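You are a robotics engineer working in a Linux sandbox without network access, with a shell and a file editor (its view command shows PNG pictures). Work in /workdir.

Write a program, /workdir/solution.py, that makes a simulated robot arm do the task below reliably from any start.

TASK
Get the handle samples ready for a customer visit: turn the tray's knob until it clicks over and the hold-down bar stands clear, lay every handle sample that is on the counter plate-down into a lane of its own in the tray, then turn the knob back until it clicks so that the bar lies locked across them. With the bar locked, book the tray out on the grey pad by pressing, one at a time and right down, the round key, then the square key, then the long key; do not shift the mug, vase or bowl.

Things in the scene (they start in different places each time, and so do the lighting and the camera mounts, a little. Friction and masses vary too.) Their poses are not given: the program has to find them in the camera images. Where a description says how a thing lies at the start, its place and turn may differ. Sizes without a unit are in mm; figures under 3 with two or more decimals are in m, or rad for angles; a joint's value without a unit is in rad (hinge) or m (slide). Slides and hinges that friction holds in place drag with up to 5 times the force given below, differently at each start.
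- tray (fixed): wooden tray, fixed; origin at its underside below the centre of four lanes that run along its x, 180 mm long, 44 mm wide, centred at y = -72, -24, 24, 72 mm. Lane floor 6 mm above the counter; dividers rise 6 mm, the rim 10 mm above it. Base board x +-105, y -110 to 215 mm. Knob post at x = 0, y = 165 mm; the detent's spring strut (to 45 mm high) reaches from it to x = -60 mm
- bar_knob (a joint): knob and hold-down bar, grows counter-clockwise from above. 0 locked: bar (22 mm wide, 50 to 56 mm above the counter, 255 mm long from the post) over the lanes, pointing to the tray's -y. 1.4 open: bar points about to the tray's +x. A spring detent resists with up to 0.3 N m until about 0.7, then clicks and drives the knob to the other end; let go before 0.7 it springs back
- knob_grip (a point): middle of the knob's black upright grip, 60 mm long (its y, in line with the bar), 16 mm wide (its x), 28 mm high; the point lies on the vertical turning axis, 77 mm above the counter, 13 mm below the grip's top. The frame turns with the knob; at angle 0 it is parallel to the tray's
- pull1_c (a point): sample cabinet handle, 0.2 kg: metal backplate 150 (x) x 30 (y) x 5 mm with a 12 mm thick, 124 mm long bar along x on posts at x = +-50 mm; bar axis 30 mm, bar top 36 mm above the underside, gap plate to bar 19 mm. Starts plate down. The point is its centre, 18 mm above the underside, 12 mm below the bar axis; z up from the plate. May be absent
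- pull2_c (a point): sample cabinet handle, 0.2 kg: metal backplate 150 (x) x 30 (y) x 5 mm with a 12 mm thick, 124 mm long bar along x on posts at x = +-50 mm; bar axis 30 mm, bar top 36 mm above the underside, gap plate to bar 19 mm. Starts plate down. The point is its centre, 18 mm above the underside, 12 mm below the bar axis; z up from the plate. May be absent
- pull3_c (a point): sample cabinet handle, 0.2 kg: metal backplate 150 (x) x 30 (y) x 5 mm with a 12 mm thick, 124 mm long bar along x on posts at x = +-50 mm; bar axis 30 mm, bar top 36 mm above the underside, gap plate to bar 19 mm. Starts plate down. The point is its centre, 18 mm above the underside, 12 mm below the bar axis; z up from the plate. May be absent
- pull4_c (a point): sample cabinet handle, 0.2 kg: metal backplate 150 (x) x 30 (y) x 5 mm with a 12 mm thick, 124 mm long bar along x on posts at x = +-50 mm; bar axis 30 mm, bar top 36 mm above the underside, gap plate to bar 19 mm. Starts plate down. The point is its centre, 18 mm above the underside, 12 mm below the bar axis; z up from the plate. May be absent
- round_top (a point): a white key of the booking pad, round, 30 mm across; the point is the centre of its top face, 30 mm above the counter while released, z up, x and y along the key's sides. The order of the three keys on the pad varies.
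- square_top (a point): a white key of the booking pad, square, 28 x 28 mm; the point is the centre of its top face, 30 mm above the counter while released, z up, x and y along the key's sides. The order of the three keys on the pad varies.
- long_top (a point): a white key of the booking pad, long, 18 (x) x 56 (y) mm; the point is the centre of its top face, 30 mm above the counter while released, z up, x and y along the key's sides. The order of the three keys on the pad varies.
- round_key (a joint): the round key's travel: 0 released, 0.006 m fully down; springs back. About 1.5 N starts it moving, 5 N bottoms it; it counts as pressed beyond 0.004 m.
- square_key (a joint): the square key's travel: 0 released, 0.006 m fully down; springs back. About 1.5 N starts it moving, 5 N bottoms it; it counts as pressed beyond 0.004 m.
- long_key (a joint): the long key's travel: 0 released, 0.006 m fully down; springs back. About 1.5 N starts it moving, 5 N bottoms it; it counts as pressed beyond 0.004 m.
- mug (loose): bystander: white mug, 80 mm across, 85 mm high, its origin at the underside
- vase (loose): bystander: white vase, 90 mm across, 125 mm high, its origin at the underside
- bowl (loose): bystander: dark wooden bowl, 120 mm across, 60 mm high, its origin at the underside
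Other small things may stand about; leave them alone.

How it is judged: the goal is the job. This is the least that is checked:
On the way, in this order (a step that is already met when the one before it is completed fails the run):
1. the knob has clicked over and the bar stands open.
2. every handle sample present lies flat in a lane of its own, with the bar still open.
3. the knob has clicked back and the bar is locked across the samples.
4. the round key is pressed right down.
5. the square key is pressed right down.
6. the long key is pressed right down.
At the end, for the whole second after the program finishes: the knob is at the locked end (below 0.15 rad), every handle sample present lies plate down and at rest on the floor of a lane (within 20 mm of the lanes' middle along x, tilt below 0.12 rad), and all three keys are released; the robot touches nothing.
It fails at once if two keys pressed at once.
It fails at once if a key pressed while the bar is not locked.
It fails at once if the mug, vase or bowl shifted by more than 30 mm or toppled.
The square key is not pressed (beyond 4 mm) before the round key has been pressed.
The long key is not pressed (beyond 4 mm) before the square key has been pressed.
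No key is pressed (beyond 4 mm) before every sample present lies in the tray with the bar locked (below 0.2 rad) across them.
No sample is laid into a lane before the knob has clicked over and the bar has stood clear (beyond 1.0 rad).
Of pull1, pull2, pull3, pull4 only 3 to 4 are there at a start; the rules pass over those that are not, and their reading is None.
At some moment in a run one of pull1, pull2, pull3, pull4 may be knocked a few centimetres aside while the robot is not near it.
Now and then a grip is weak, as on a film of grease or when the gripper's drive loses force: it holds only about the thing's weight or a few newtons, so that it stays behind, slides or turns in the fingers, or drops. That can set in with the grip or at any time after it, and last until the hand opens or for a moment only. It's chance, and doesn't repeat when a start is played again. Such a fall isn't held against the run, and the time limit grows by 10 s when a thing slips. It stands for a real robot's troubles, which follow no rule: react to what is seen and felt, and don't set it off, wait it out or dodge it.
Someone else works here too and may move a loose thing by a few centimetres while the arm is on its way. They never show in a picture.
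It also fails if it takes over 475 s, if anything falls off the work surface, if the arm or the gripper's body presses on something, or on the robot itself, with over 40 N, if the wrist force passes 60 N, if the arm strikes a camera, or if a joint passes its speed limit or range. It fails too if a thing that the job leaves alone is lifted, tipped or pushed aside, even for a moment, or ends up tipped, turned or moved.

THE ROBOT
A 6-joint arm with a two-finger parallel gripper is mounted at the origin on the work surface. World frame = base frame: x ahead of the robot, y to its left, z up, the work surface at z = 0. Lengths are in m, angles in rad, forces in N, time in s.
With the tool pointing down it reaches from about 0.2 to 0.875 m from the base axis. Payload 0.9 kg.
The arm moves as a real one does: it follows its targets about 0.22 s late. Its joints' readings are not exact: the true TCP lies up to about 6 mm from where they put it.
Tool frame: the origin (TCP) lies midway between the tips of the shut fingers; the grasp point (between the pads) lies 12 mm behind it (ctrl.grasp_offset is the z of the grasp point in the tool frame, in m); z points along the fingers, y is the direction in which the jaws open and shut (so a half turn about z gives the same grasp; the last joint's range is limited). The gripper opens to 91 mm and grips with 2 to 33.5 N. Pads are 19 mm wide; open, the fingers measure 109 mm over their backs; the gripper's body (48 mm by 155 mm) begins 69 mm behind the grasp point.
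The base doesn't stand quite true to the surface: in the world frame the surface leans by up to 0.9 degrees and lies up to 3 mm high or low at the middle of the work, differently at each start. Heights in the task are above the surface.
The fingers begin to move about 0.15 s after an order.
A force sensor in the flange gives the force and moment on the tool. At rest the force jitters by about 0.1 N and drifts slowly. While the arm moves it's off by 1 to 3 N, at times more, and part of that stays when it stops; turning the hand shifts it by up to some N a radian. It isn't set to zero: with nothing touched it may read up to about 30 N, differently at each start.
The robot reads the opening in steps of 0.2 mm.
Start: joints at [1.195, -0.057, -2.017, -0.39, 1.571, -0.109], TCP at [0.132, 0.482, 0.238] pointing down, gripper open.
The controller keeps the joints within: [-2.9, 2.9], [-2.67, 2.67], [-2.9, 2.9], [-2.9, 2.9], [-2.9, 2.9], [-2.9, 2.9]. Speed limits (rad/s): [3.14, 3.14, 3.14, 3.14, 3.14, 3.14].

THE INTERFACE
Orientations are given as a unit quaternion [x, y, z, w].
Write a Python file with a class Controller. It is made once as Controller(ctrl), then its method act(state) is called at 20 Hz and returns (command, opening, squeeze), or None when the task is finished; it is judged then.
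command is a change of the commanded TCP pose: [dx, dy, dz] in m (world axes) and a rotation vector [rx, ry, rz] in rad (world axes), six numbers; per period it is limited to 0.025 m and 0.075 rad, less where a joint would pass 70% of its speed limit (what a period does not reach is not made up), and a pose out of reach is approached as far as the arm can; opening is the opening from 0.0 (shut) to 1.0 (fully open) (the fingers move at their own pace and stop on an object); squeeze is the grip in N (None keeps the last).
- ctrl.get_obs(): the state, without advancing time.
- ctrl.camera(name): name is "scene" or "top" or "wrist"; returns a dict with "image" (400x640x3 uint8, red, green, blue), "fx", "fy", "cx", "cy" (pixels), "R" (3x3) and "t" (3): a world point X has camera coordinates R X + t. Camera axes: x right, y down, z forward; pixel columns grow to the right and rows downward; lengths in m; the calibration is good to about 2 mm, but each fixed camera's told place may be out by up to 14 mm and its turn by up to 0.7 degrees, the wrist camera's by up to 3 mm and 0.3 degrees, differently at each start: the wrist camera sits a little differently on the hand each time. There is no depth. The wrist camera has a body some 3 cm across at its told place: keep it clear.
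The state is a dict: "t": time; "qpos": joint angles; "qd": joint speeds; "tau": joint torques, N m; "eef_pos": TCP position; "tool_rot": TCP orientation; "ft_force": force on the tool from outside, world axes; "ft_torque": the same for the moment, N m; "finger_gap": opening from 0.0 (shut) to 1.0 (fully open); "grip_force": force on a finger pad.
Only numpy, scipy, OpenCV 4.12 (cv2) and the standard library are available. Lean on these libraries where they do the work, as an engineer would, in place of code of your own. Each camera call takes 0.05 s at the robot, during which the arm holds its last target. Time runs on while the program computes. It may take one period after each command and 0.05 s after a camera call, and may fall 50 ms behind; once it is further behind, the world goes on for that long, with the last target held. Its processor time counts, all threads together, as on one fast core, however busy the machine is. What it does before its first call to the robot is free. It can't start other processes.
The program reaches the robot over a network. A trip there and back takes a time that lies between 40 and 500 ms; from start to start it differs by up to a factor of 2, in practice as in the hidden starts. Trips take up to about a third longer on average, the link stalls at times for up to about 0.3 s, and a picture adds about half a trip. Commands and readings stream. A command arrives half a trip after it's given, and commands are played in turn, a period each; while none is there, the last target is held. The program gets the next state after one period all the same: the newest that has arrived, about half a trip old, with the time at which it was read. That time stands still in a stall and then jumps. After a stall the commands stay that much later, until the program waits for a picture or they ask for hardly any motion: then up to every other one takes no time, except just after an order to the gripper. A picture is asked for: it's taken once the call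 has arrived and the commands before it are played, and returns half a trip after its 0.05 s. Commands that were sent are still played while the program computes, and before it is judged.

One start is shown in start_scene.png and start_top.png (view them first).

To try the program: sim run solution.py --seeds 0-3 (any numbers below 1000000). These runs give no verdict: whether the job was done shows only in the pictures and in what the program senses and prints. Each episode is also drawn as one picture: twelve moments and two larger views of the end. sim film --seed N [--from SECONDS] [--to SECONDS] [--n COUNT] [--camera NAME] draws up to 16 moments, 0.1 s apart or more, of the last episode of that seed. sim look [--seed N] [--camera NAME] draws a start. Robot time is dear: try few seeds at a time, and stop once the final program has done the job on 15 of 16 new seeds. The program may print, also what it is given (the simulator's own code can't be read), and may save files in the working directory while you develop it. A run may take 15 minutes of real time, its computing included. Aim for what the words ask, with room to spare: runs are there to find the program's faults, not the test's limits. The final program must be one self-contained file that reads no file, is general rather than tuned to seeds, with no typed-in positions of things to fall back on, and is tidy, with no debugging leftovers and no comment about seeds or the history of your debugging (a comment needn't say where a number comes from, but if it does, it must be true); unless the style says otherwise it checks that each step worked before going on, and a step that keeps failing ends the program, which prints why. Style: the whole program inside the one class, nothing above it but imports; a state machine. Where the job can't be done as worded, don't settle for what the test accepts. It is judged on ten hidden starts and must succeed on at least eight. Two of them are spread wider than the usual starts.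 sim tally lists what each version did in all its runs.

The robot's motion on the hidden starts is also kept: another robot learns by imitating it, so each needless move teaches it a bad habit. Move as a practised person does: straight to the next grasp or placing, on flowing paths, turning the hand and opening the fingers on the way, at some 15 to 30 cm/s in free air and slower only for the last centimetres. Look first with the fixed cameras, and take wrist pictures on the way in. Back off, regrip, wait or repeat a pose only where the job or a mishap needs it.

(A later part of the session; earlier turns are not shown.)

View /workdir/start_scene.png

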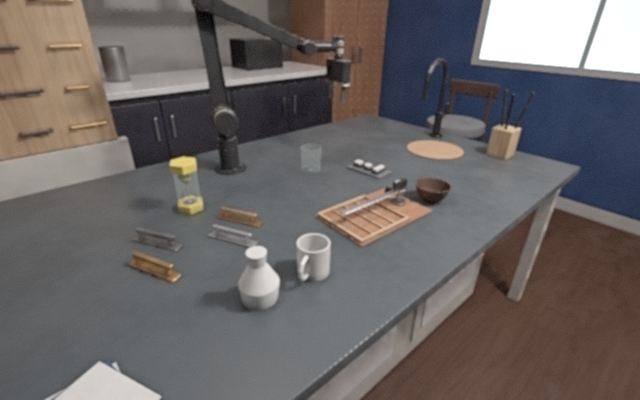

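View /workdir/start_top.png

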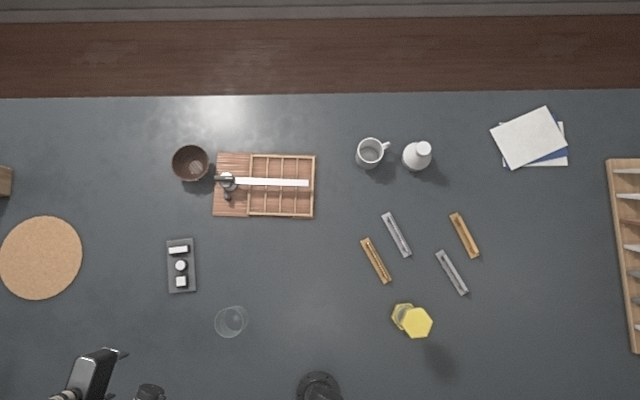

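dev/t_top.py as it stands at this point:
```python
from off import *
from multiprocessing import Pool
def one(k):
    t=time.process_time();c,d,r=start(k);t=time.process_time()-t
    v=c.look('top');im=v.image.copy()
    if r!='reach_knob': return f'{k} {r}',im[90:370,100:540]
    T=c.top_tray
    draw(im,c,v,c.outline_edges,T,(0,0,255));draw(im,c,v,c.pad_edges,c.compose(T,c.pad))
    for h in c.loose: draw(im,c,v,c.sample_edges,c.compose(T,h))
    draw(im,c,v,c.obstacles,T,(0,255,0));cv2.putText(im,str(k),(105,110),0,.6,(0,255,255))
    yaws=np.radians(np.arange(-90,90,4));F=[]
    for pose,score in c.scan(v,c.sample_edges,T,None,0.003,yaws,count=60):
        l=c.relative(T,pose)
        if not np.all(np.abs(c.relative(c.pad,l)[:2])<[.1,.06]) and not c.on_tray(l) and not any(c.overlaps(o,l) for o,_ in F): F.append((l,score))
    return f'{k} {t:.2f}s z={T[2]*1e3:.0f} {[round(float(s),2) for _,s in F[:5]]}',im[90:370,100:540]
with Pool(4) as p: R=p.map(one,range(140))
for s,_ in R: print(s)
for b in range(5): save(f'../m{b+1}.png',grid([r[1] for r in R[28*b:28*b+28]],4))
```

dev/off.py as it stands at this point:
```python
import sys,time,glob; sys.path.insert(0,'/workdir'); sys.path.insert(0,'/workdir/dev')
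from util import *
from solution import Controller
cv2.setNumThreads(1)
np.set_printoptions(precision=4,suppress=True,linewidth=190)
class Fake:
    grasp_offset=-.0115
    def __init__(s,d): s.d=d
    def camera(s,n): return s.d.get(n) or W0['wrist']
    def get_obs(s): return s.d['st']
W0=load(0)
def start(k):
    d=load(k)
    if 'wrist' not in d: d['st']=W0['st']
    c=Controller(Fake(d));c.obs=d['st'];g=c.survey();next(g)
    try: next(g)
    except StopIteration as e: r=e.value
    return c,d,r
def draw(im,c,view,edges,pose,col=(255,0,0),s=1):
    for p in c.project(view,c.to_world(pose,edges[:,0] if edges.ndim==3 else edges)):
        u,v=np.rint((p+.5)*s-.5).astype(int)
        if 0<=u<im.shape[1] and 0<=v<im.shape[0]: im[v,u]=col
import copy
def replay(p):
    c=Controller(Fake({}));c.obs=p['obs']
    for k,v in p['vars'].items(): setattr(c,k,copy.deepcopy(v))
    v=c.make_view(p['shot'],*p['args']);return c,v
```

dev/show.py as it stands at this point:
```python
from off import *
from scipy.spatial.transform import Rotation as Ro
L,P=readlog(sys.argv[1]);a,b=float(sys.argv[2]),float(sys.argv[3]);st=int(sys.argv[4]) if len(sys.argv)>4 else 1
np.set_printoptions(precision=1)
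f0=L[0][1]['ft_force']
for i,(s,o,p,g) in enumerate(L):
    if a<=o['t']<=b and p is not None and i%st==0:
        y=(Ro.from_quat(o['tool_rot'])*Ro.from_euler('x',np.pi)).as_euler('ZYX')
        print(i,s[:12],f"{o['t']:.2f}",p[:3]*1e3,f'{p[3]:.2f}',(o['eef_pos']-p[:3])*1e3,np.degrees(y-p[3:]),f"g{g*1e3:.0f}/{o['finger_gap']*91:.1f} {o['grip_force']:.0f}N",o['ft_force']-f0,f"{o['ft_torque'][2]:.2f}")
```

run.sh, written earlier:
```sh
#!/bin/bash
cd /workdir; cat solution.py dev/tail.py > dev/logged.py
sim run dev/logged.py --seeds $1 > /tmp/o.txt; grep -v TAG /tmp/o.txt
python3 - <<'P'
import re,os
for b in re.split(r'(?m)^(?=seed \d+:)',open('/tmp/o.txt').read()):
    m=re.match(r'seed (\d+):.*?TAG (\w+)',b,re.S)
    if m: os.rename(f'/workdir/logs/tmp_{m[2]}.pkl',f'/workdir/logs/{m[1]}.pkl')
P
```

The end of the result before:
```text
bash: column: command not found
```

```bash
cd /workdir/dev && python3 t_top.py | paste - - - 
```

```text
0 0.89s z=5 [0.93, 0.91, 0.88, 0.88, 0.37]	1 0.86s z=-7 [0.93, 0.86, 0.85, 0.81, 0.33]	2 0.84s z=7 [0.92, 0.91, 0.9, 0.46, 0.36]
3 0.86s z=-3 [0.93, 0.88, 0.81, 0.38, 0.36]	4 0.88s z=-9 [0.94, 0.9, 0.9, 0.8, 0.34]	5 0.86s z=-11 [0.92, 0.9, 0.83, 0.81, 0.39]
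6 0.87s z=0 [0.91, 0.91, 0.87, 0.86, 0.37]	7 0.89s z=-4 [0.94, 0.9, 0.87, 0.87, 0.34]	8 0.88s z=2 [0.95, 0.88, 0.85, 0.85, 0.35]
9 0.94s z=-5 [0.93, 0.89, 0.83, 0.35, 0.34]	10 0.86s z=-4 [0.94, 0.93, 0.92, 0.92, 0.33]	11 0.86s z=-1 [0.87, 0.85, 0.78, 0.4, 0.38]
12 0.85s z=-6 [0.94, 0.9, 0.83, 0.37, 0.33]	13 0.89s z=2 [0.91, 0.9, 0.9, 0.38, 0.34]	14 0.85s z=-4 [0.91, 0.88, 0.87, 0.84, 0.39]
15 0.86s z=-1 [0.91, 0.91, 0.83, 0.34, 0.31]	16 0.84s z=2 [0.92, 0.91, 0.89, 0.33, 0.33]	17 0.84s z=-6 [0.89, 0.88, 0.87, 0.78, 0.4]
18 0.93s z=-8 [0.9, 0.89, 0.88, 0.86, 0.37]	19 0.87s z=-2 [0.94, 0.9, 0.83, 0.33, 0.32]	20 0.88s z=1 [0.87, 0.87, 0.75, 0.74, 0.35]
21 0.86s z=8 [0.9, 0.86, 0.85, 0.42, 0.36]	22 0.86s z=-1 [0.94, 0.93, 0.89, 0.89, 0.36]	23 0.86s z=-0 [0.91, 0.88, 0.83, 0.82, 0.4]
24 0.93s z=-7 [0.92, 0.88, 0.85, 0.79, 0.37]	25 0.90s z=-16 [0.92, 0.89, 0.88, 0.87, 0.38]	26 0.86s z=-11 [0.91, 0.9, 0.89, 0.36, 0.34]
27 0.91s z=1 [0.89, 0.84, 0.83, 0.34]	28 0.87s z=3 [0.88, 0.88, 0.84, 0.76, 0.43]	29 0.88s z=-13 [0.9, 0.9, 0.89, 0.33, 0.32]
30 0.90s z=-12 [0.9, 0.9, 0.86, 0.36, 0.35]	31 0.89s z=6 [0.84, 0.83, 0.82, 0.39, 0.35]	32 0.87s z=5 [0.92, 0.86, 0.84, 0.79, 0.4]
33 0.88s z=-1 [0.92, 0.9, 0.9, 0.89, 0.35]	34 0.88s z=-6 [0.93, 0.93, 0.88, 0.37, 0.35]	35 0.89s z=12 [0.89, 0.82, 0.81, 0.81, 0.37]
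36 0.91s z=2 [0.92, 0.89, 0.81, 0.32, 0.32]	37 0.90s z=-3 [0.9, 0.85, 0.74, 0.38, 0.37]	38 0.91s z=-4 [0.92, 0.88, 0.85, 0.75, 0.38]
39 0.91s z=1 [0.93, 0.92, 0.92, 0.89, 0.37]	40 0.88s z=-22 [0.89, 0.89, 0.89, 0.79, 0.32]	41 0.92s z=-1 [0.93, 0.82, 0.76, 0.68, 0.31]
42 0.92s z=5 [0.87, 0.84, 0.71, 0.38, 0.37]	43 0.89s z=3 [0.92, 0.9, 0.88, 0.34, 0.32]	44 0.89s z=-14 [0.88, 0.77, 0.76, 0.41, 0.38]
45 0.91s z=3 [0.9, 0.87, 0.86, 0.82, 0.4]	46 0.90s z=-9 [0.9, 0.87, 0.83, 0.41, 0.34]	47 0.87s z=2 [0.92, 0.9, 0.87, 0.8, 0.37]
48 0.87s z=-10 [0.95, 0.9, 0.87, 0.84, 0.39]	49 0.89s z=-5 [0.94, 0.84, 0.81, 0.36, 0.32]	50 0.88s z=-4 [0.9, 0.89, 0.89, 0.87, 0.43]
51 0.89s z=-9 [0.92, 0.91, 0.89, 0.88, 0.37]	52 0.88s z=-1 [0.94, 0.92, 0.8, 0.37, 0.36]	53 0.84s z=-2 [0.93, 0.9, 0.89, 0.42, 0.31]
54 0.89s z=5 [0.89, 0.89, 0.89, 0.35, 0.31]	55 0.91s z=-9 [0.93, 0.92, 0.9, 0.88, 0.39]	56 0.92s z=-3 [0.86, 0.84, 0.81, 0.33, 0.31]
57 0.96s z=-9 [0.92, 0.9, 0.89, 0.88, 0.4]	58 0.90s z=-9 [0.92, 0.9, 0.88, 0.85, 0.35]	59 0.90s z=-3 [0.88, 0.86, 0.85, 0.34, 0.34]
60 0.89s z=-7 [0.91, 0.88, 0.85, 0.33, 0.3]	61 0.88s z=-7 [0.89, 0.87, 0.72, 0.72, 0.35]	62 0.90s z=-13 [0.9, 0.9, 0.86, 0.36, 0.33]
63 0.91s z=-2 [0.93, 0.91, 0.85, 0.41, 0.36]	64 0.90s z=-5 [0.95, 0.89, 0.88, 0.83, 0.41]	65 0.91s z=2 [0.89, 0.79, 0.69, 0.41, 0.35]
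66 0.90s z=6 [0.94, 0.9, 0.83, 0.68, 0.34]	67 0.87s z=2 [0.92, 0.91, 0.84, 0.81, 0.33]	68 0.89s z=2 [0.94, 0.91, 0.83, 0.8, 0.36]
69 0.87s z=-2 [0.9, 0.89, 0.85, 0.39, 0.34]	70 0.86s z=5 [0.91, 0.88, 0.87, 0.32, 0.32]	71 0.88s z=-13 [0.95, 0.87, 0.83, 0.78, 0.35]
72 0.91s z=4 [0.91, 0.9, 0.83, 0.33, 0.32]	73 0.91s z=10 [0.92, 0.92, 0.78, 0.37, 0.33]	74 0.88s z=1 [0.88, 0.88, 0.86, 0.43, 0.38]
75 0.90s z=-15 [0.92, 0.9, 0.84, 0.76, 0.33]	76 0.86s z=-7 [0.91, 0.9, 0.85, 0.82, 0.41]	77 0.87s z=0 [0.92, 0.91, 0.9, 0.83, 0.35]
78 0.88s z=5 [0.87, 0.87, 0.86, 0.85, 0.49]	79 0.88s z=-3 [0.91, 0.89, 0.86, 0.77, 0.4]	80 0.90s z=-2 [0.86, 0.86, 0.62, 0.37, 0.34]
81 0.87s z=4 [0.93, 0.87, 0.81, 0.81, 0.35]	82 0.89s z=6 [0.89, 0.86, 0.81, 0.74, 0.36]	83 0.91s z=-1 [0.9, 0.88, 0.81, 0.76, 0.31]
84 0.94s z=-4 [0.9, 0.86, 0.7, 0.35, 0.31]	85 0.90s z=-10 [0.88, 0.86, 0.81, 0.34]	86 0.87s z=-0 [0.91, 0.84, 0.84, 0.34, 0.32]
87 0.87s z=-12 [0.93, 0.85, 0.85, 0.82, 0.42]	88 0.87s z=-1 [0.84, 0.82, 0.8, 0.37, 0.35]	89 0.90s z=0 [0.91, 0.88, 0.86, 0.39, 0.36]
90 0.90s z=-1 [0.89, 0.85, 0.78, 0.36, 0.35]	91 0.88s z=-5 [0.92, 0.91, 0.89, 0.89, 0.42]	92 0.84s z=-3 [0.89, 0.89, 0.88, 0.86, 0.39]
93 0.85s z=-1 [0.87, 0.87, 0.79, 0.34, 0.34]	94 0.86s z=-11 [0.91, 0.89, 0.84, 0.38, 0.36]	95 0.85s z=-10 [0.9, 0.89, 0.8, 0.73, 0.38]
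96 0.88s z=-10 [0.9, 0.88, 0.87, 0.83, 0.45]	97 0.87s z=9 [0.9, 0.88, 0.86, 0.33, 0.33]	98 0.88s z=-5 [0.93, 0.9, 0.9, 0.89, 0.34]
99 0.91s z=2 [0.92, 0.88, 0.86, 0.85, 0.38]	100 0.91s z=-11 [0.9, 0.89, 0.86, 0.84, 0.38]	101 0.91s z=-8 [0.9, 0.86, 0.82, 0.34, 0.33]
102 0.89s z=5 [0.93, 0.91, 0.87, 0.86, 0.4]	103 0.86s z=-9 [0.91, 0.9, 0.89, 0.35, 0.34]	104 0.86s z=-10 [0.92, 0.89, 0.84, 0.35, 0.35]
105 0.89s z=-5 [0.95, 0.84, 0.83, 0.34, 0.34]	106 0.90s z=-6 [0.9, 0.83, 0.74, 0.33]	107 0.89s z=-11 [0.94, 0.9, 0.79, 0.78, 0.42]
108 0.90s z=1 [0.94, 0.93, 0.92, 0.91, 0.36]	109 0.90s z=-1 [0.92, 0.85, 0.68, 0.41, 0.35]	110 0.87s z=-5 [0.9, 0.73, 0.71, 0.37, 0.36]
111 0.91s z=-3 [0.87, 0.87, 0.73, 0.41, 0.4]	112 0.92s z=1 [0.94, 0.92, 0.74, 0.34, 0.33]	113 0.92s z=3 [0.87, 0.81, 0.75, 0.35, 0.35]
114 0.93s z=-8 [0.9, 0.84, 0.76, 0.38, 0.37]	115 0.95s z=-4 [0.92, 0.89, 0.88, 0.33, 0.32]	116 0.91s z=-2 [0.89, 0.87, 0.86, 0.82, 0.35]
117 0.89s z=0 [0.95, 0.91, 0.9, 0.36, 0.32]	118 0.92s z=1 [0.94, 0.93, 0.83, 0.78, 0.37]	119 0.95s z=0 [0.93, 0.92, 0.86, 0.78, 0.35]
120 0.88s z=-9 [0.94, 0.87, 0.84, 0.4, 0.34]	121 0.89s z=-5 [0.88, 0.83, 0.78, 0.7, 0.39]	122 0.89s z=-9 [0.89, 0.87, 0.85, 0.73, 0.35]
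123 0.92s z=1 [0.91, 0.9, 0.89, 0.36, 0.35]	124 0.94s z=-1 [0.9, 0.9, 0.84, 0.77, 0.36]	125 0.90s z=4 [0.91, 0.91, 0.84, 0.84, 0.34]
126 0.90s z=-5 [0.91, 0.89, 0.88, 0.81, 0.37]	127 0.92s z=4 [0.93, 0.92, 0.9, 0.83, 0.34]	128 0.92s z=7 [0.95, 0.92, 0.84, 0.78, 0.36]
129 0.90s z=8 [0.89, 0.85, 0.83, 0.77, 0.37]	130 0.87s z=1 [0.93, 0.91, 0.84, 0.45, 0.39]	131 0.89s z=-7 [0.91, 0.9, 0.9, 0.86, 0.35]
132 0.87s z=-1 [0.89, 0.88, 0.86, 0.83, 0.39]	133 0.87s z=-1 [0.93, 0.91, 0.88, 0.35, 0.33]	134 0.87s z=-5 [0.92, 0.88, 0.86, 0.77, 0.44]
135 0.93s z=-9 [0.9, 0.88, 0.88, 0.84, 0.55]	136 0.89s z=4 [0.95, 0.9, 0.87, 0.81, 0.32]	137 0.90s z=-5 [0.93, 0.91, 0.87, 0.87, 0.37]
138 0.88s z=-9 [0.89, 0.88, 0.86, 0.83, 0.36]	139 0.85s z=-2 [0.91, 0.87, 0.86, 0.37, 0.35]
```

View /workdir/m4.png

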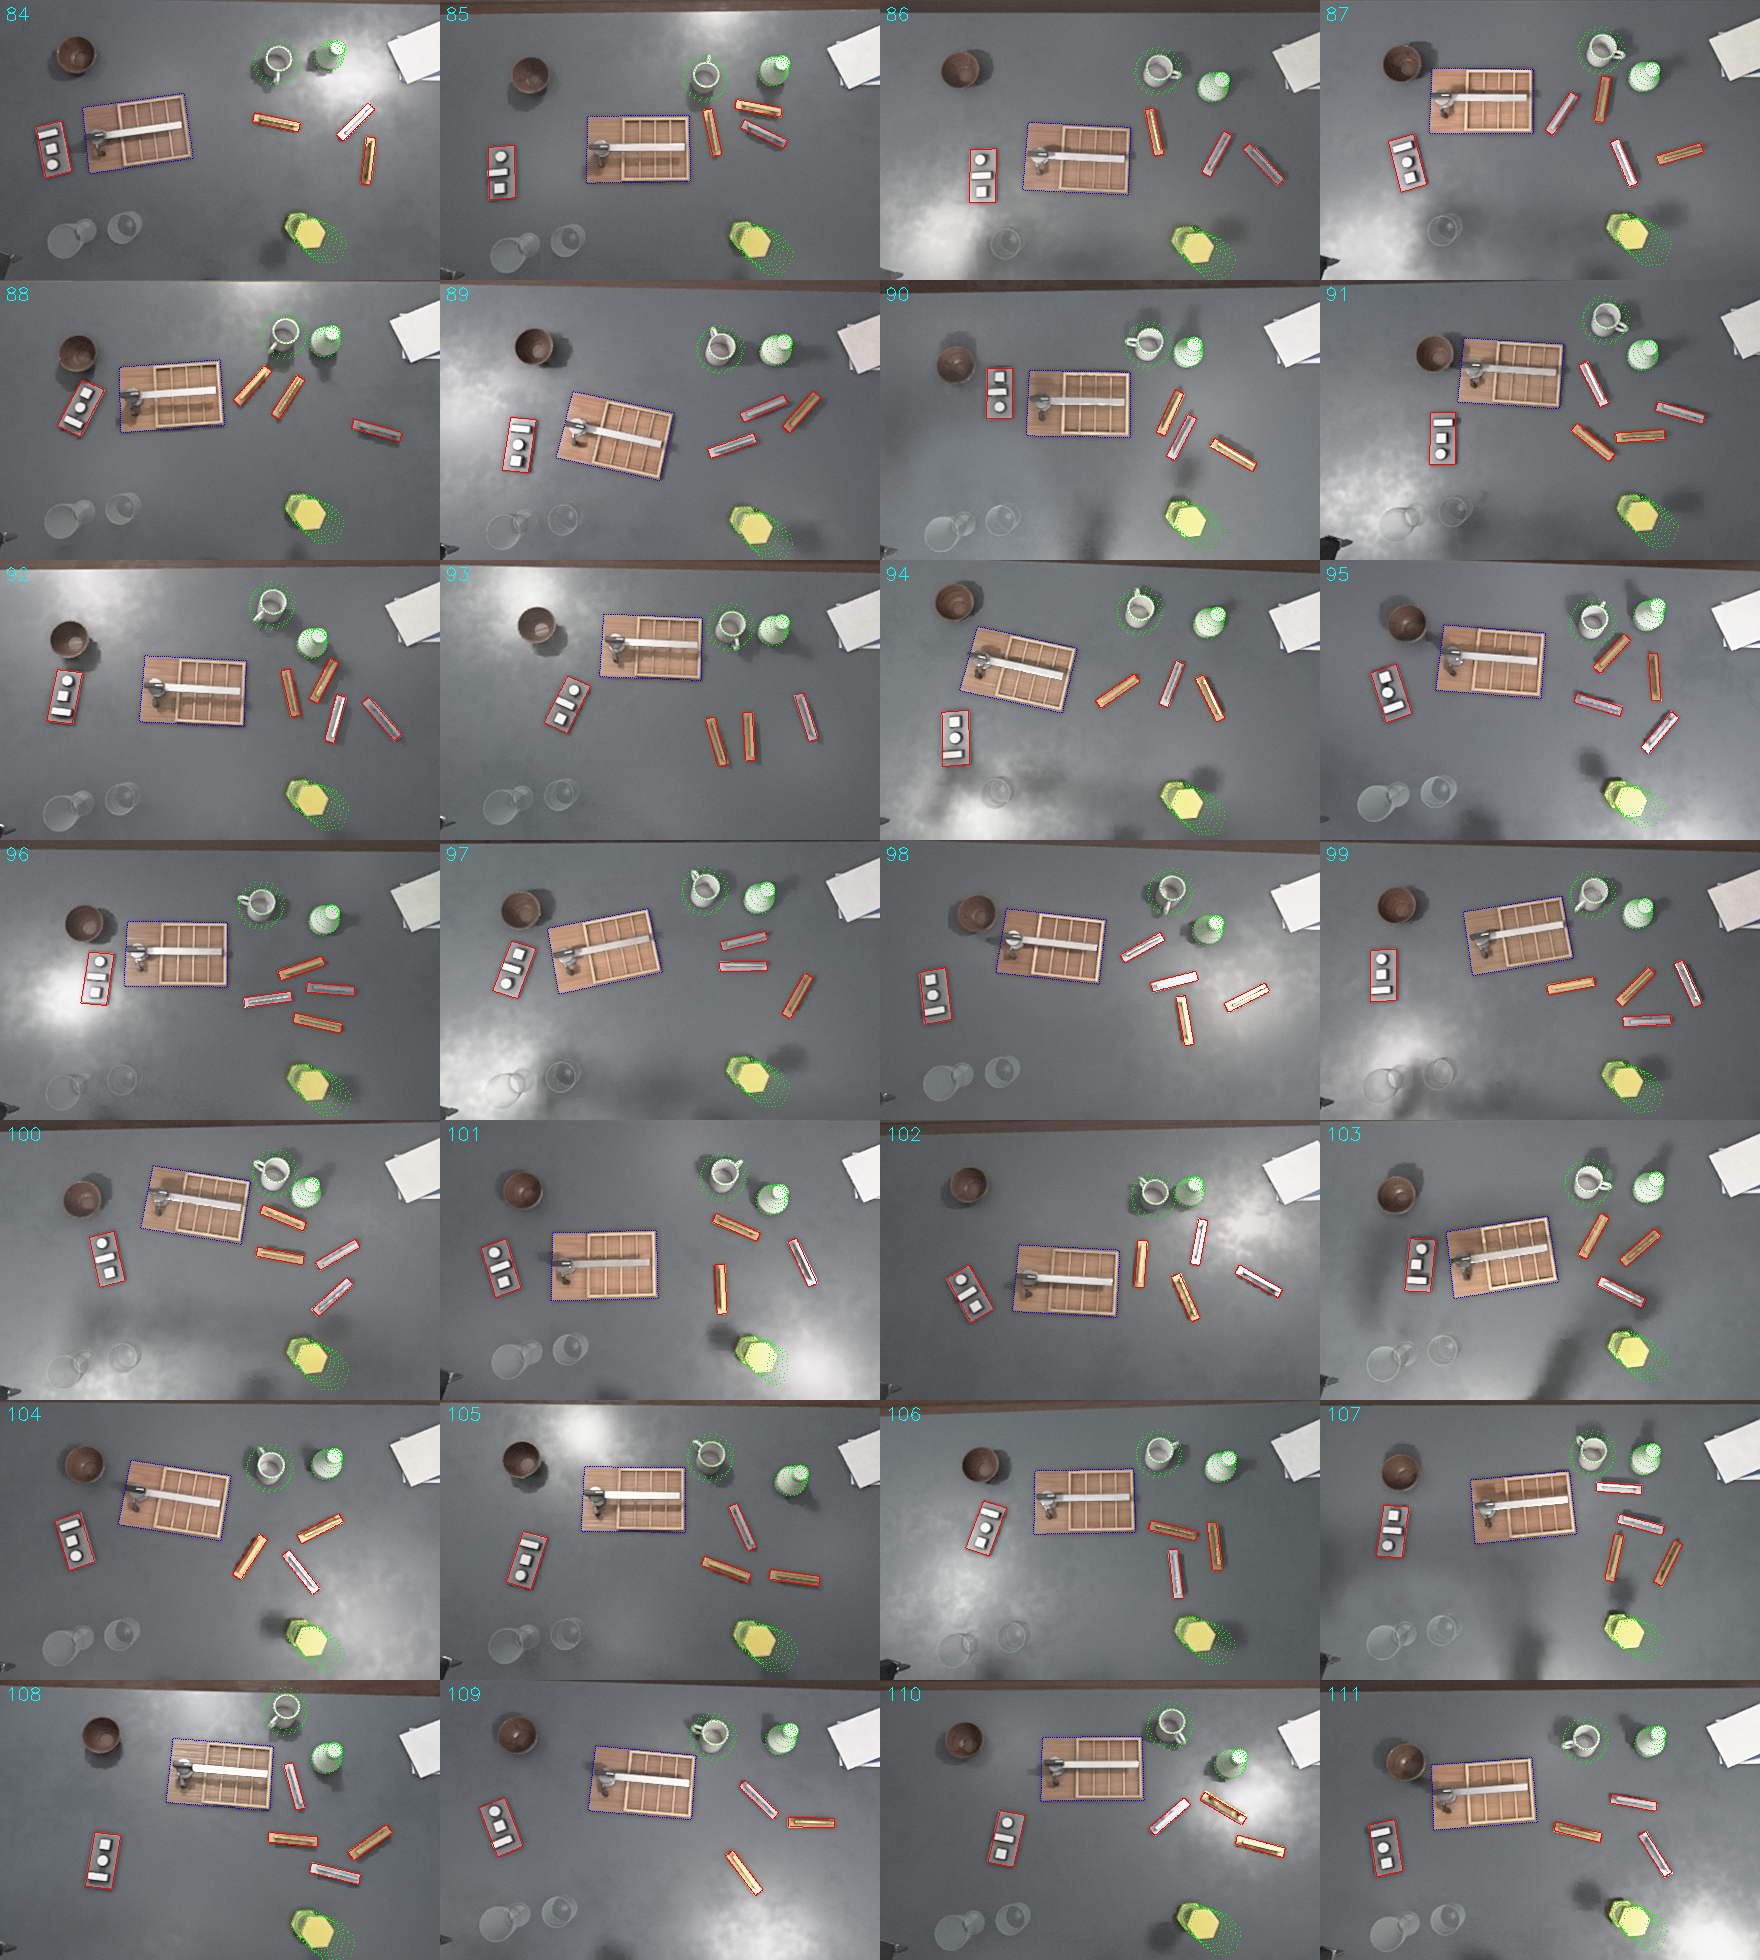

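```bash
cd /workdir && dev/run.sh 110,118,129
```

```text
seed 110: ran (51.72 s, 1.2 s of it while the program computed)
  peaks (forces smoothed over 0.04 s; joint_speed as a share of its limit): {'wrist_N': 28.77, 'joint_speed': 0.45}; upsets: ['pull2 knocked at 45.7 s']
  printed:
    The samples are locked in the tray and the tray is booked out.
seed 118: ran (61.2 s, 1.35 s of it while the program computed)
  peaks (forces smoothed over 0.04 s; joint_speed as a share of its limit): {'wrist_N': 21.5, 'joint_speed': 0.47}; upsets: ['pull1 was moved 15 mm at 12.4 s', 'pull2 knocked at 24.0 s']
  printed:
    The samples are locked in the tray and the tray is booked out.
seed 129: ran (58.4 s, 1.29 s of it while the program computed)
  peaks (forces smoothed over 0.04 s; joint_speed as a share of its limit): {'wrist_N': 15.38, 'joint_speed': 0.48}; upsets: ['pull4 knocked at 55.2 s']
  printed:
    The samples are locked in the tray and the tray is booked out.
seed 110 drawn, picture: /workdir/pics/film_159_110.png
seed 118 drawn, picture: /workdir/pics/film_159_118.png
seed 129 drawn, picture: /workdir/pics/film_159_129.png
3 run
```

View /workdir/pics/film_159_110.png

```bash
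cd /workdir/dev && cat > t_key.py <<'P'
from off import *
import itertools
np.set_printoptions(precision=1)
for k in sys.argv[1:]:
    L,P=readlog(k);f0=None
    print(k,end=': ')
    for s,g in itertools.groupby(L,lambda r:r[0]):
        g=list(g)
        if 'knob' in s and 'reach' not in s:
            F=np.array([r[1]['ft_force']-g[3][1]['ft_force'] for r in g]);print(s,F[-25],F[-1],end=' ')
    print()
    print('   ',[(s,round(list(g)[0][1]['t'],1)) for s,g in itertools.groupby(L,lambda r:r[0])])
    p=[p for p in P if p['state']=='reach_pad'][0];c,v=replay(p);pad=c.compose(c.tray,c.pad);ks=c.find_keys(v,pad)
    K=[r for r in L if r[0] in('press_key','withdraw')];f0=K[3][1]['ft_force'][2]
    for n,t in ks.items():
        R=np.array([(r[1]['eef_pos'][2]*1e3,r[1]['ft_force'][2]-f0,r[1]['t']) for r in K if np.linalg.norm(r[1]['eef_pos'][:2]-t[:2])<.006]);R=R[:R[:,0].argmin()+1];R=R[R[:,0]<t[2]*1e3+5]
        print('  ',n,'est',round(t[2]*1e3,1),'z@F',[(f,round(float(R[np.argmax(R[:,1]>f),0]),1)) for f in(1.2,2,3,4,5,6,8,12) if R[:,1].max()>f],'max',round(R[:,1].max(),1),round(R[-1,0],1))
P
python3 t_key.py 110 118 129; python3 show.py 118 51 62 2
```

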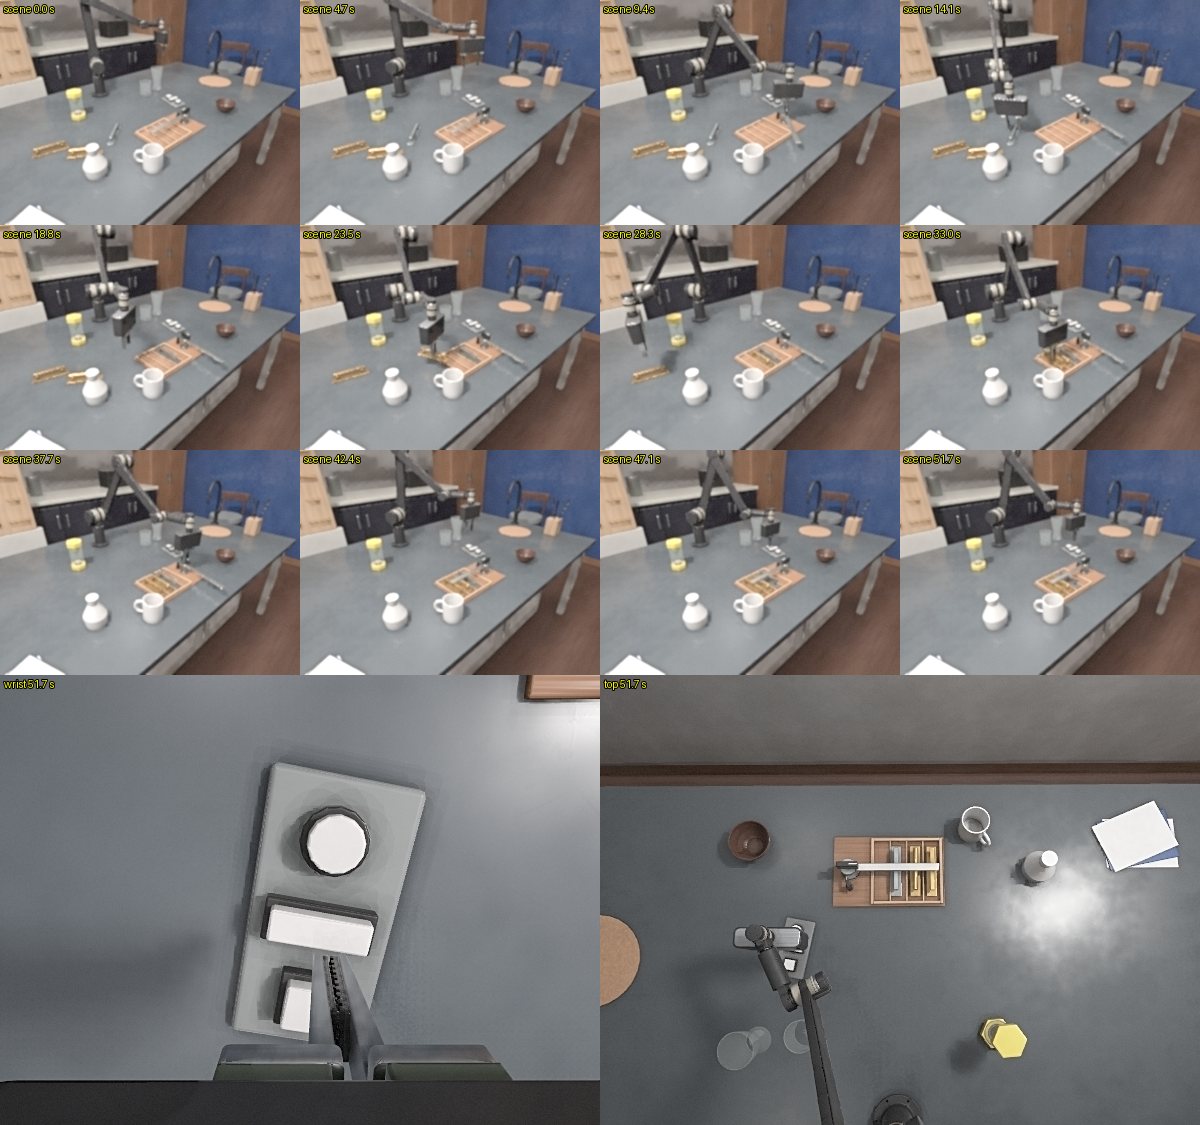

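```text
110: open_knob [-1.4 -1.3  0.8] [ 7.2 -3.7 -2.1] lock_knob [ 0.3  0.3 -0. ] [-3.1  4.1  0.6] 
    [('survey', 0.0), ('reach_knob', 0.0), ('open_knob', 5.9), ('reach_sample', 9.7), ('pick_sample', 11.9), ('lay_sample', 14.1), ('reach_sample', 16.7), ('pick_sample', 19.3), ('lay_sample', 21.3), ('reach_sample', 24.5), ('pick_sample', 27.4), ('lay_sample', 29.7), ('check_lanes', 33.2), ('lock_knob', 34.5), ('reach_pad', 38.7), ('press_key', 41.2), ('withdraw', 49.3), ('done', 49.9)]
   round est 36.0 z@F [(1.2, 31.1), (2, 31.1), (3, 31.1), (4, 29.3), (5, 27.7), (6, 27.6), (8, 27.6), (12, 27.5)] max 17.7 27.3
   square est 36.0 z@F [(1.2, 30.5), (2, 30.5), (3, 29.5), (4, 28.3), (5, 26.6), (6, 26.3), (8, 26.3), (12, 26.1)] max 19.6 25.9
   long est 36.0 z@F [(1.2, 32.7), (2, 30.7), (3, 30.7), (4, 28.7), (5, 26.7), (6, 26.7), (8, 26.7), (12, 26.7)] max 21.0 26.5
118: open_knob [3.6 1.3 0.6] [ 4.6  2.1 -1.5] lock_knob [ 0.2  0.6 -0.4] [-2.  -0.1  1.5] 
    [('survey', 0.0), ('reach_knob', 0.0), ('open_knob', 6.1), ('reach_sample', 10.0), ('pick_sample', 12.7), ('lay_sample', 15.3), ('reach_sample', 18.3), ('pick_sample', 20.6), ('lay_sample', 22.7), ('reach_sample', 25.6), ('pick_sample', 28.7), ('lay_sample', 30.9), ('reach_sample', 34.3), ('pick_sample', 37.0), ('lay_sample', 39.1), ('check_lanes', 42.6), ('lock_knob', 43.9), ('reach_pad', 48.0), ('press_key', 50.3), ('withdraw', 58.8), ('done', 59.3)]
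   round est 36.7 z@F [(1.2, 34.5), (2, 32.9), (3, 31.2), (4, 29.8), (5, 28.8), (6, 28.8), (8, 28.7), (12, 28.6)] max 14.9 28.5
   square est 36.7 z@F [(1.2, 32.2), (2, 32.2), (3, 30.7), (4, 29.7), (5, 28.2), (6, 28.1), (8, 28.1), (12, 27.9)] max 18.4 27.8
   long est 36.7 z@F [(1.2, 33.2), (2, 31.4), (3, 31.4), (4, 28.3), (5, 28.3), (6, 28.3), (8, 28.3), (12, 28.2)] max 12.0 28.2
129: open_knob [-1.3 -1.6  1.6] [ 3.1 -0.2 -0.8] lock_knob [ 2.   0.9 -2.8] [-2.1  1.3  1.9] 
    [('survey', 0.0), ('reach_knob', 0.0), ('open_knob', 5.2), ('reach_sample', 8.7), ('pick_sample', 11.4), ('lay_sample', 13.3), ('reach_sample', 16.2), ('pick_sample', 19.1), ('lay_sample', 21.4), ('reach_sample', 24.7), ('pick_sample', 27.4), ('lay_sample', 29.4), ('reach_sample', 32.5), ('pick_sample', 35.6), ('lay_sample', 37.5), ('check_lanes', 41.0), ('lock_knob', 42.2), ('reach_pad', 46.4), ('press_key', 48.4), ('withdraw', 56.1), ('done', 56.6)]
   round est 37.9 z@F [(1.2, 36.9), (2, 35.1), (3, 34.2), (4, 33.5), (5, 32.3), (6, 32.3), (8, 32.3)] max 8.7 32.3
   square est 37.9 z@F [(1.2, 37.1), (2, 35.8), (3, 34.8), (4, 33.2), (5, 32.2), (6, 31.8), (8, 31.7), (12, 31.6)] max 13.4 31.6
   long est 37.9 z@F [(1.2, 36.3), (2, 34.4), (3, 34.4), (4, 33.5), (5, 31.5), (6, 31.1), (8, 31.0), (12, 30.9)] max 14.1 30.8
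858 press_key 51.17 [536.5 255.3 135.6] 0.00 [-6.2 -1.4  6.3] [-0.1 -0.   0. ] g0/42.0 0N [ 0.5 -1.3  0.6] 0.07
860 press_key 51.27 [548.  257.5 124.8] 0.00 [-17.8  -3.5  17. ] [-0.1 -0.   0. ] g0/42.0 0N [ 0.4 -1.4  0.4] 0.08
862 press_key 51.34 [565.2 260.8 108.6] 0.00 [-35.1  -6.8  33.2] [-0. -0.  0.] g0/42.0 0N [ 0.6 -1.5  0.4] 0.08
864 press_key 51.38 [584.1 264.4  89.7] 0.00 [-54.  -10.4  52. ] [-0. -0.  0.] g0/42.0 0N [ 0.2 -1.2  0.2] 0.08
866 press_key 51.48 [601.4 267.7  70.4] 0.00 [-71.4 -13.7  71.3] [-0. -0.  0.] g0/42.0 0N [ 0.5 -1.3  0.5] 0.07
868 press_key 51.65 [612.7 269.9  54.6] 0.00 [-82.6 -15.8  87.1] [-0. -0.  0.] g0/42.0 0N [ 0.4 -1.4  0.4] 0.08
870 press_key 51.78 [617.4 270.8  44.3] 0.00 [-85.8 -16.1  95.5] [ 0. -0.  0.] g0/33.9 0N [ 0.4 -1.8  0.3] 0.08
872 press_key 51.87 [618.2 270.9  38.1] 0.00 [-82.  -14.9  97.5] [ 0.1 -0.   0. ] g0/22.4 0N [-0.5 -1.6  1.3] 0.06
874 press_key 51.97 [618.2 270.9  32.1] 0.00 [-71.9 -12.8  94.5] [ 0.1 -0.   0. ] g0/7.5 0N [ 0.2 -2.   0.9] 0.08
876 press_key 52.08 [618.2 270.9  28.9] 0.00 [-54.8  -9.4  81.7] [ 0.1 -0.   0. ] g0/0.6 0N [-0.5 -1.5  1.7] 0.06
878 press_key 52.15 [618.2 270.9  28.9] 0.00 [-43.8  -7.3  70.7] [ 0.1 -0.   0. ] g0/0.5 0N [-0.9 -2.2  1.2] 0.05
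880 press_key 52.15 [618.2 270.9  28.9] 0.00 [-43.8  -7.3  70.7] [ 0.1 -0.   0. ] g0/0.5 0N [-0.9 -2.2  1.2] 0.05
882 press_key 52.25 [618.2 270.9  28.9] 0.00 [-28.3  -4.4  53.7] [ 0.1  0.  -0. ] g0/0.5 0N [ 0.6 -0.5 -0.4] 0.08
884 press_key 52.38 [618.2 270.9  28.9] 0.00 [-13.5  -2.1  34.1] [ 0.   0.1 -0. ] g0/0.5 0N [ 0.5 -1.3 -0.2] 0.07
886 press_key 52.58 [618.2 270.9  28.9] 0.00 [-2.5 -2.  13.6] [-0.1  0.  -0.1] g0/0.5 0N [-0.6 -0.4 -0.4] 0.05
888 press_key 52.66 [618.2 270.9  28.9] 0.00 [-0.9 -1.9  8.1] [-0.1 -0.  -0.2] g0/0.5 0N [ 1.3 -1.1  0.4] 0.07
890 press_key 52.76 [618.2 270.9  28.9] 0.00 [-0.4 -1.3  4. ] [-0.  -0.1 -0.2] g0/0.5 1N [-1.9 -1.9  3.1] 0.06
892 press_key 52.86 [618.2 270.9  28.9] 0.00 [ 0.1 -1.   2.3] [-0.  -0.1 -0.1] g0/0.5 2N [-2.8 -2.5  3.8] 0.05
894 press_key 52.98 [618.2 270.9  28.9] 0.00 [ 0.4 -0.9  1.4] [-0.1 -0.1 -0.1] g0/0.5 2N [-3.2 -2.4  4. ] 0.07
896 press_key 53.08 [618.2 270.9  28.9] 0.00 [ 0.4 -0.8  0.9] [-0.1 -0.1 -0.1] g0/0.5 2N [-3.3 -3.3  4.8] 0.07
898 press_key 53.12 [618.2 270.9  28.5] 0.00 [ 0.4 -0.8  1.1] [-0.1 -0.1 -0.1] g0/0.5 2N [-3.1 -3.4  4.7] 0.07
900 press_key 53.23 [618.2 270.9  28.1] 0.00 [ 0.4 -0.8  1.3] [-0.1 -0.1 -0.1] g0/0.5 2N [-3.3 -3.3  5.1] 0.07
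902 press_key 53.36 [618.2 270.9  27.7] 0.00 [ 0.4 -0.8  1.5] [-0.2 -0.  -0. ] g0/0.5 2N [-3.  -3.5  5.1] 0.07
904 press_key 53.47 [618.2 270.9  27.3] 0.00 [ 0.4 -0.8  1.8] [-0.2 -0.  -0. ] g0/0.5 2N [-3.4 -3.6  5.1] 0.06
906 press_key 53.57 [618.2 270.9  26.9] 0.00 [ 0.4 -0.8  2.2] [-0.1 -0.  -0. ] g0/0.5 2N [-3.5 -3.8  4.9] 0.06
908 press_key 53.67 [618.2 270.9  26.5] 0.00 [ 0.4 -0.8  2.5] [-0.1 -0.  -0. ] g0/0.5 2N [-3.2 -4.   4.9] 0.05
910 press_key 53.77 [618.2 270.9  26.1] 0.00 [ 0.5 -0.7  2.9] [-0.1 -0.1 -0. ] g0/0.5 2N [-2.5 -4.   5. ] 0.06
912 press_key 53.87 [618.2 270.9  25.7] 0.00 [ 0.5 -0.6  3.2] [-0.1 -0.1 -0. ] g0/0.5 2N [-2.9 -4.6  5. ] 0.05
914 press_key 53.92 [618.2 270.9  25.3] 0.00 [ 0.6 -0.6  3.5] [-0.1 -0.1 -0. ] g0/0.5 3N [-3.4 -4.9  5.8] 0.05
916 press_key 54.02 [618.2 270.9  24.9] 0.00 [ 0.6 -0.6  3.9] [-0.1 -0.1 -0. ] g0/0.5 3N [-4.6 -5.2  7.3] 0.06
918 press_key 54.11 [618.2 270.9  26.4] 0.00 [ 0.6 -0.6  2.3] [-0.1 -0.1 -0. ] g0/0.5 4N [-5.9 -5.9  8.5] 0.05
920 press_key 54.21 [618.2 270.9  33.7] 0.00 [ 0.7 -0.6 -5.1] [-0.1 -0.1 -0. ] g0/0.5 5N [-7.3 -6.5  9.7] 0.05
922 press_key 54.33 [614.9 270.1  46.7] 0.00 [  4.    0.3 -18.1] [-0.1 -0.1 -0. ] g0/0.5 6N [-9.3 -7.3 11.5] 0.05
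924 press_key 54.47 [600.4 266.2  55.5] 0.00 [ 18.6   4.2 -26.9] [-0.1 -0.1 -0. ] g0/0.5 7N [-11.2  -8.3  13.3] 0.06
926 press_key 54.55 [576.4 259.9  58.6] 0.00 [ 42.9  10.7 -30.1] [-0.1 -0.2  0. ] g0/0.5 6N [-9.7 -7.6 12.8] 0.05
928 press_key 54.64 [551.  253.2  57.3] 0.00 [ 68.3  17.4 -28.8] [-0.1 -0.2  0. ] g0/0.5 7N [-11.1  -8.4  14.3] 0.07
930 press_key 54.77 [533.  248.5  51.3] 0.00 [ 86.3  22.1 -22.8] [-0.  -0.2  0. ] g0/0.5 8N [-12.6  -8.8  15.6] 0.07
932 press_key 54.88 [526.1 246.7  42.4] 0.00 [ 93.1  23.9 -13.8] [-0.  -0.2 -0. ] g0/0.5 6N [-8.2 -7.5 10.5] 0.06
934 press_key 54.98 [525.5 246.5  36.1] 0.00 [93.4 24.  -4.7] [-0.1 -0.1 -0. ] g0/0.5 2N [ 0.9 -3.4  3.2] 0.05
936 press_key 55.08 [525.5 246.5  30.1] 0.00 [89.5 25.1  9.2] [0.  0.1 0.3] g0/0.5 0N [-0.2 -0.8 -0.4] 0.07
938 press_key 55.17 [525.5 246.5  26.9] 0.00 [78.4 24.1 20.6] [0.2 0.2 0.5] g0/0.5 0N [ 0.7 -1.1 -0.7] 0.08
940 press_key 55.26 [525.5 246.5  26.9] 0.00 [64.3 20.4 25.5] [0.2 0.2 0.3] g0/0.5 0N [ 0.5 -0.8 -0.6] 0.08
942 press_key 55.36 [525.5 246.5  26.9] 0.00 [43.8 15.  27.6] [0.3 0.1 0.2] g0/0.5 0N [ 0.5 -1.8 -0.3] 0.08
944 press_key 55.45 [525.5 246.5  26.9] 0.00 [25.4 11.8 25.5] [0.3 0.2 0.4] g0/0.5 0N [-1.3 -0.5 -0.2] 0.04
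946 press_key 55.52 [525.5 246.5  26.9] 0.00 [15.3  9.2 21.9] [0.3 0.3 0.4] g0/0.5 0N [-0.3 -0.8 -0.1] 0.05
948 press_key 55.59 [525.5 246.5  26.9] 0.00 [ 7.7  7.1 17.2] [0.3 0.3 0.4] g0/0.5 0N [-0.6 -1.3  0.6] 0.07
950 press_key 55.77 [525.5 246.5  26.9] 0.00 [1.5 3.2 8.3] [ 0.2 -0.   0.1] g0/0.5 0N [ 0.4 -1.6 -0.3] 0.08
952 press_key 55.88 [525.5 246.5  26.9] 0.00 [1.2 3.1 5.3] [ 0.2 -0.1  0.3] g0/0.5 1N [ 0.1 -0.2  2.9] 0.05
954 press_key 55.98 [525.5 246.5  26.9] 0.00 [1.2 3.  3.8] [ 0.3 -0.2  0.3] g0/0.5 2N [0.1 1.  3.7] 0.06
956 press_key 56.06 [525.5 246.5  26.9] 0.00 [1.2 3.  3.1] [ 0.2 -0.2  0.4] g0/0.5 2N [1.  1.9 3.7] 0.06
958 press_key 56.16 [525.5 246.5  26.9] 0.00 [1.1 2.7 2.5] [ 0.2 -0.2  0.3] g0/0.5 2N [1.  2.6 4.6] 0.06
960 press_key 56.27 [525.5 246.5  26.5] 0.00 [0.9 1.9 2.1] [ 0.1 -0.2  0.2] g0/0.5 2N [1.1 2.9 5.1] 0.07
962 press_key 56.32 [525.5 246.5  26.1] 0.00 [0.8 1.7 2.3] [ 0.1 -0.2  0.2] g0/0.5 2N [0.7 2.9 5. ] 0.05
964 press_key 56.42 [525.5 246.5  25.7] 0.00 [0.7 1.4 2.5] [ 0.1 -0.1  0.2] g0/0.5 3N [0.8 3.7 5.7] 0.05
966 press_key 56.58 [525.5 246.5  25.3] 0.00 [0.7 1.4 2.9] [ 0.1 -0.1  0.2] g0/0.5 3N [0.6 3.8 5.7] 0.05
968 press_key 56.65 [525.5 246.5  24.9] 0.00 [0.7 1.4 3.3] [ 0.1 -0.1  0.2] g0/0.5 3N [0.7 3.9 5.9] 0.06
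970 press_key 56.75 [525.5 246.5  24.5] 0.00 [0.7 1.4 3.7] [ 0.1 -0.1  0.2] g0/0.5 3N [0.7 3.6 5.9] 0.06
972 press_key 56.84 [525.5 246.5  24.1] 0.00 [0.8 1.4 4. ] [ 0.1 -0.2  0.2] g0/0.5 3N [0.  3.5 6.7] 0.06
974 press_key 56.94 [525.5 246.5  23.7] 0.00 [0.8 1.4 4.4] [ 0.1 -0.2  0.2] g0/0.5 4N [-0.9  3.2  8.3] 0.06
976 press_key 56.96 [525.5 246.5  27.7] 0.00 [0.8 1.4 0.4] [ 0.1 -0.2  0.2] g0/0.5 4N [-1.   3.1  8.8] 0.06
978 press_key 57.05 [525.6 246.6  39.1] 0.00 [  0.7   1.4 -11. ] [ 0.1 -0.2  0.2] g0/0.5 5N [-2.3  2.5 10.2] 0.06
980 press_key 57.27 [531.3 247.6  52.8] 0.00 [ -4.9   0.4 -24.9] [ 0.1 -0.3  0.2] g0/0.5 7N [-5.4  1.4 14.3] 0.06
982 press_key 57.33 [545.9 250.2  58.6] 0.00 [-19.5  -2.3 -30.7] [ 0.1 -0.3  0.2] g0/0.5 7N [-6.   1.2 15.4] 0.06
984 press_key 57.42 [563.6 253.4  55.8] 0.00 [-37.2  -5.4 -28. ] [ 0.1 -0.3  0.2] g0/0.5 8N [-7.6  0.5 17.5] 0.05
986 press_key 57.52 [571.9 255.   45.9] 0.00 [-45.5  -6.9 -18.1] [ 0.1 -0.3  0.2] g0/0.5 9N [-8.5 -0.1 19.1] 0.07
988 press_key 57.66 [573.1 255.2  38.2] 0.00 [-46.8  -7.2 -10.2] [ 0.1 -0.3  0.2] g0/0.5 5N [-2.3  2.2 11.2] 0.06
990 press_key 57.76 [573.1 255.2  32.3] 0.00 [-48.   -8.8  -2.5] [ 0.   0.1 -0. ] g0/0.5 2N [1.4 1.4 3.5] 0.05
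992 press_key 57.86 [573.1 255.2  27.7] 0.00 [-48.5 -10.5   7.6] [-0.1  0.5 -0.3] g0/0.5 0N [-0.5 -0.3 -0.6] 0.06
994 press_key 57.96 [573.1 255.2  26.3] 0.00 [-43.2 -10.4  16.8] [-0.1  0.5 -0.5] g0/0.5 0N [-1.3 -1.8  0. ] 0.08
996 press_key 58.06 [573.1 255.2  26.3] 0.00 [-30.3  -7.2  24.8] [-0.1  0.2 -0.2] g0/0.5 0N [-0.5 -1.   0.8] 0.04
998 press_key 58.16 [573.1 255.2  26.3] 0.00 [-17.9  -5.1  25.9] [-0.1  0.1 -0.2] g0/0.5 0N [ 0.7 -0.9  1.2] 0.03
1000 press_key 58.27 [573.1 255.2  26.3] 0.00 [-8.3 -3.5 21.3] [-0.2  0.1 -0.1] g0/0.5 0N [-0.7 -0.8  0.2] 0.05
1002 press_key 58.38 [573.1 255.2  26.3] 0.00 [-3.8 -2.9 15.3] [-0.2  0.2 -0.1] g0/0.5 0N [ 0.6 -0.5 -0.1] 0.06
1004 press_key 58.48 [573.1 255.2  26.3] 0.00 [-1.5 -2.4  9.4] [-0.2  0.1 -0.1] g0/0.5 0N [-0.2 -0.4  0.6] 0.03
1006 press_key 58.57 [573.1 255.2  26.3] 0.00 [-0.8 -2.1  5.2] [-0.1  0.1 -0.2] g0/0.5 2N [-3.5 -0.8  3.8] 0.04
1008 press_key 58.59 [573.1 255.2  26.3] 0.00 [-0.7 -2.1  4.3] [-0.1  0.  -0.3] g0/0.5 2N [-3.9 -1.3  4.3] 0.05
1010 press_key 58.69 [573.1 255.2  26.3] 0.00 [-0.  -1.6  2.4] [-0.1 -0.1 -0.2] g0/0.5 2N [-4.  -3.4  4.5] 0.06
1012 withdraw 58.82 [573.1 255.2  30.3] 0.00 [ 0.2 -1.5 -2.1] [-0.1 -0.1 -0.2] g0/0.5 6N [-10.   -5.5  11.6] 0.06
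1014 withdraw 58.92 [573.1 255.2  42.2] 0.00 [  0.2  -1.5 -14. ] [-0.1 -0.1 -0.2] g0/0.5 6N [-11.1  -6.5  12.6] 0.06
1016 withdraw 59.02 [573.1 255.2  61.5] 0.00 [  0.2  -1.5 -33.3] [-0.1 -0.1 -0.2] g0/0.5 6N [-11.7  -6.6  12.8] 0.06
1018 withdraw 59.17 [573.1 255.2  77.3] 0.00 [  0.5  -1.3 -49.1] [-0.1 -0.2 -0.2] g0/0.5 6N [-9.2 -5.5 11.7] 0.06
1020 withdraw 59.21 [573.1 255.2  84.7] 0.00 [  0.5  -1.3 -56.5] [-0.1 -0.2 -0.2] g0/0.5 6N [-9.4 -5.4 11.5] 0.07
1022 done 59.27 [573.1 255.2  86.3] 0.00 [  0.5  -1.3 -58. ] [-0.1 -0.2 -0.2] g0/0.5 6N [-9.3 -5.4 11.7] 0.07
```

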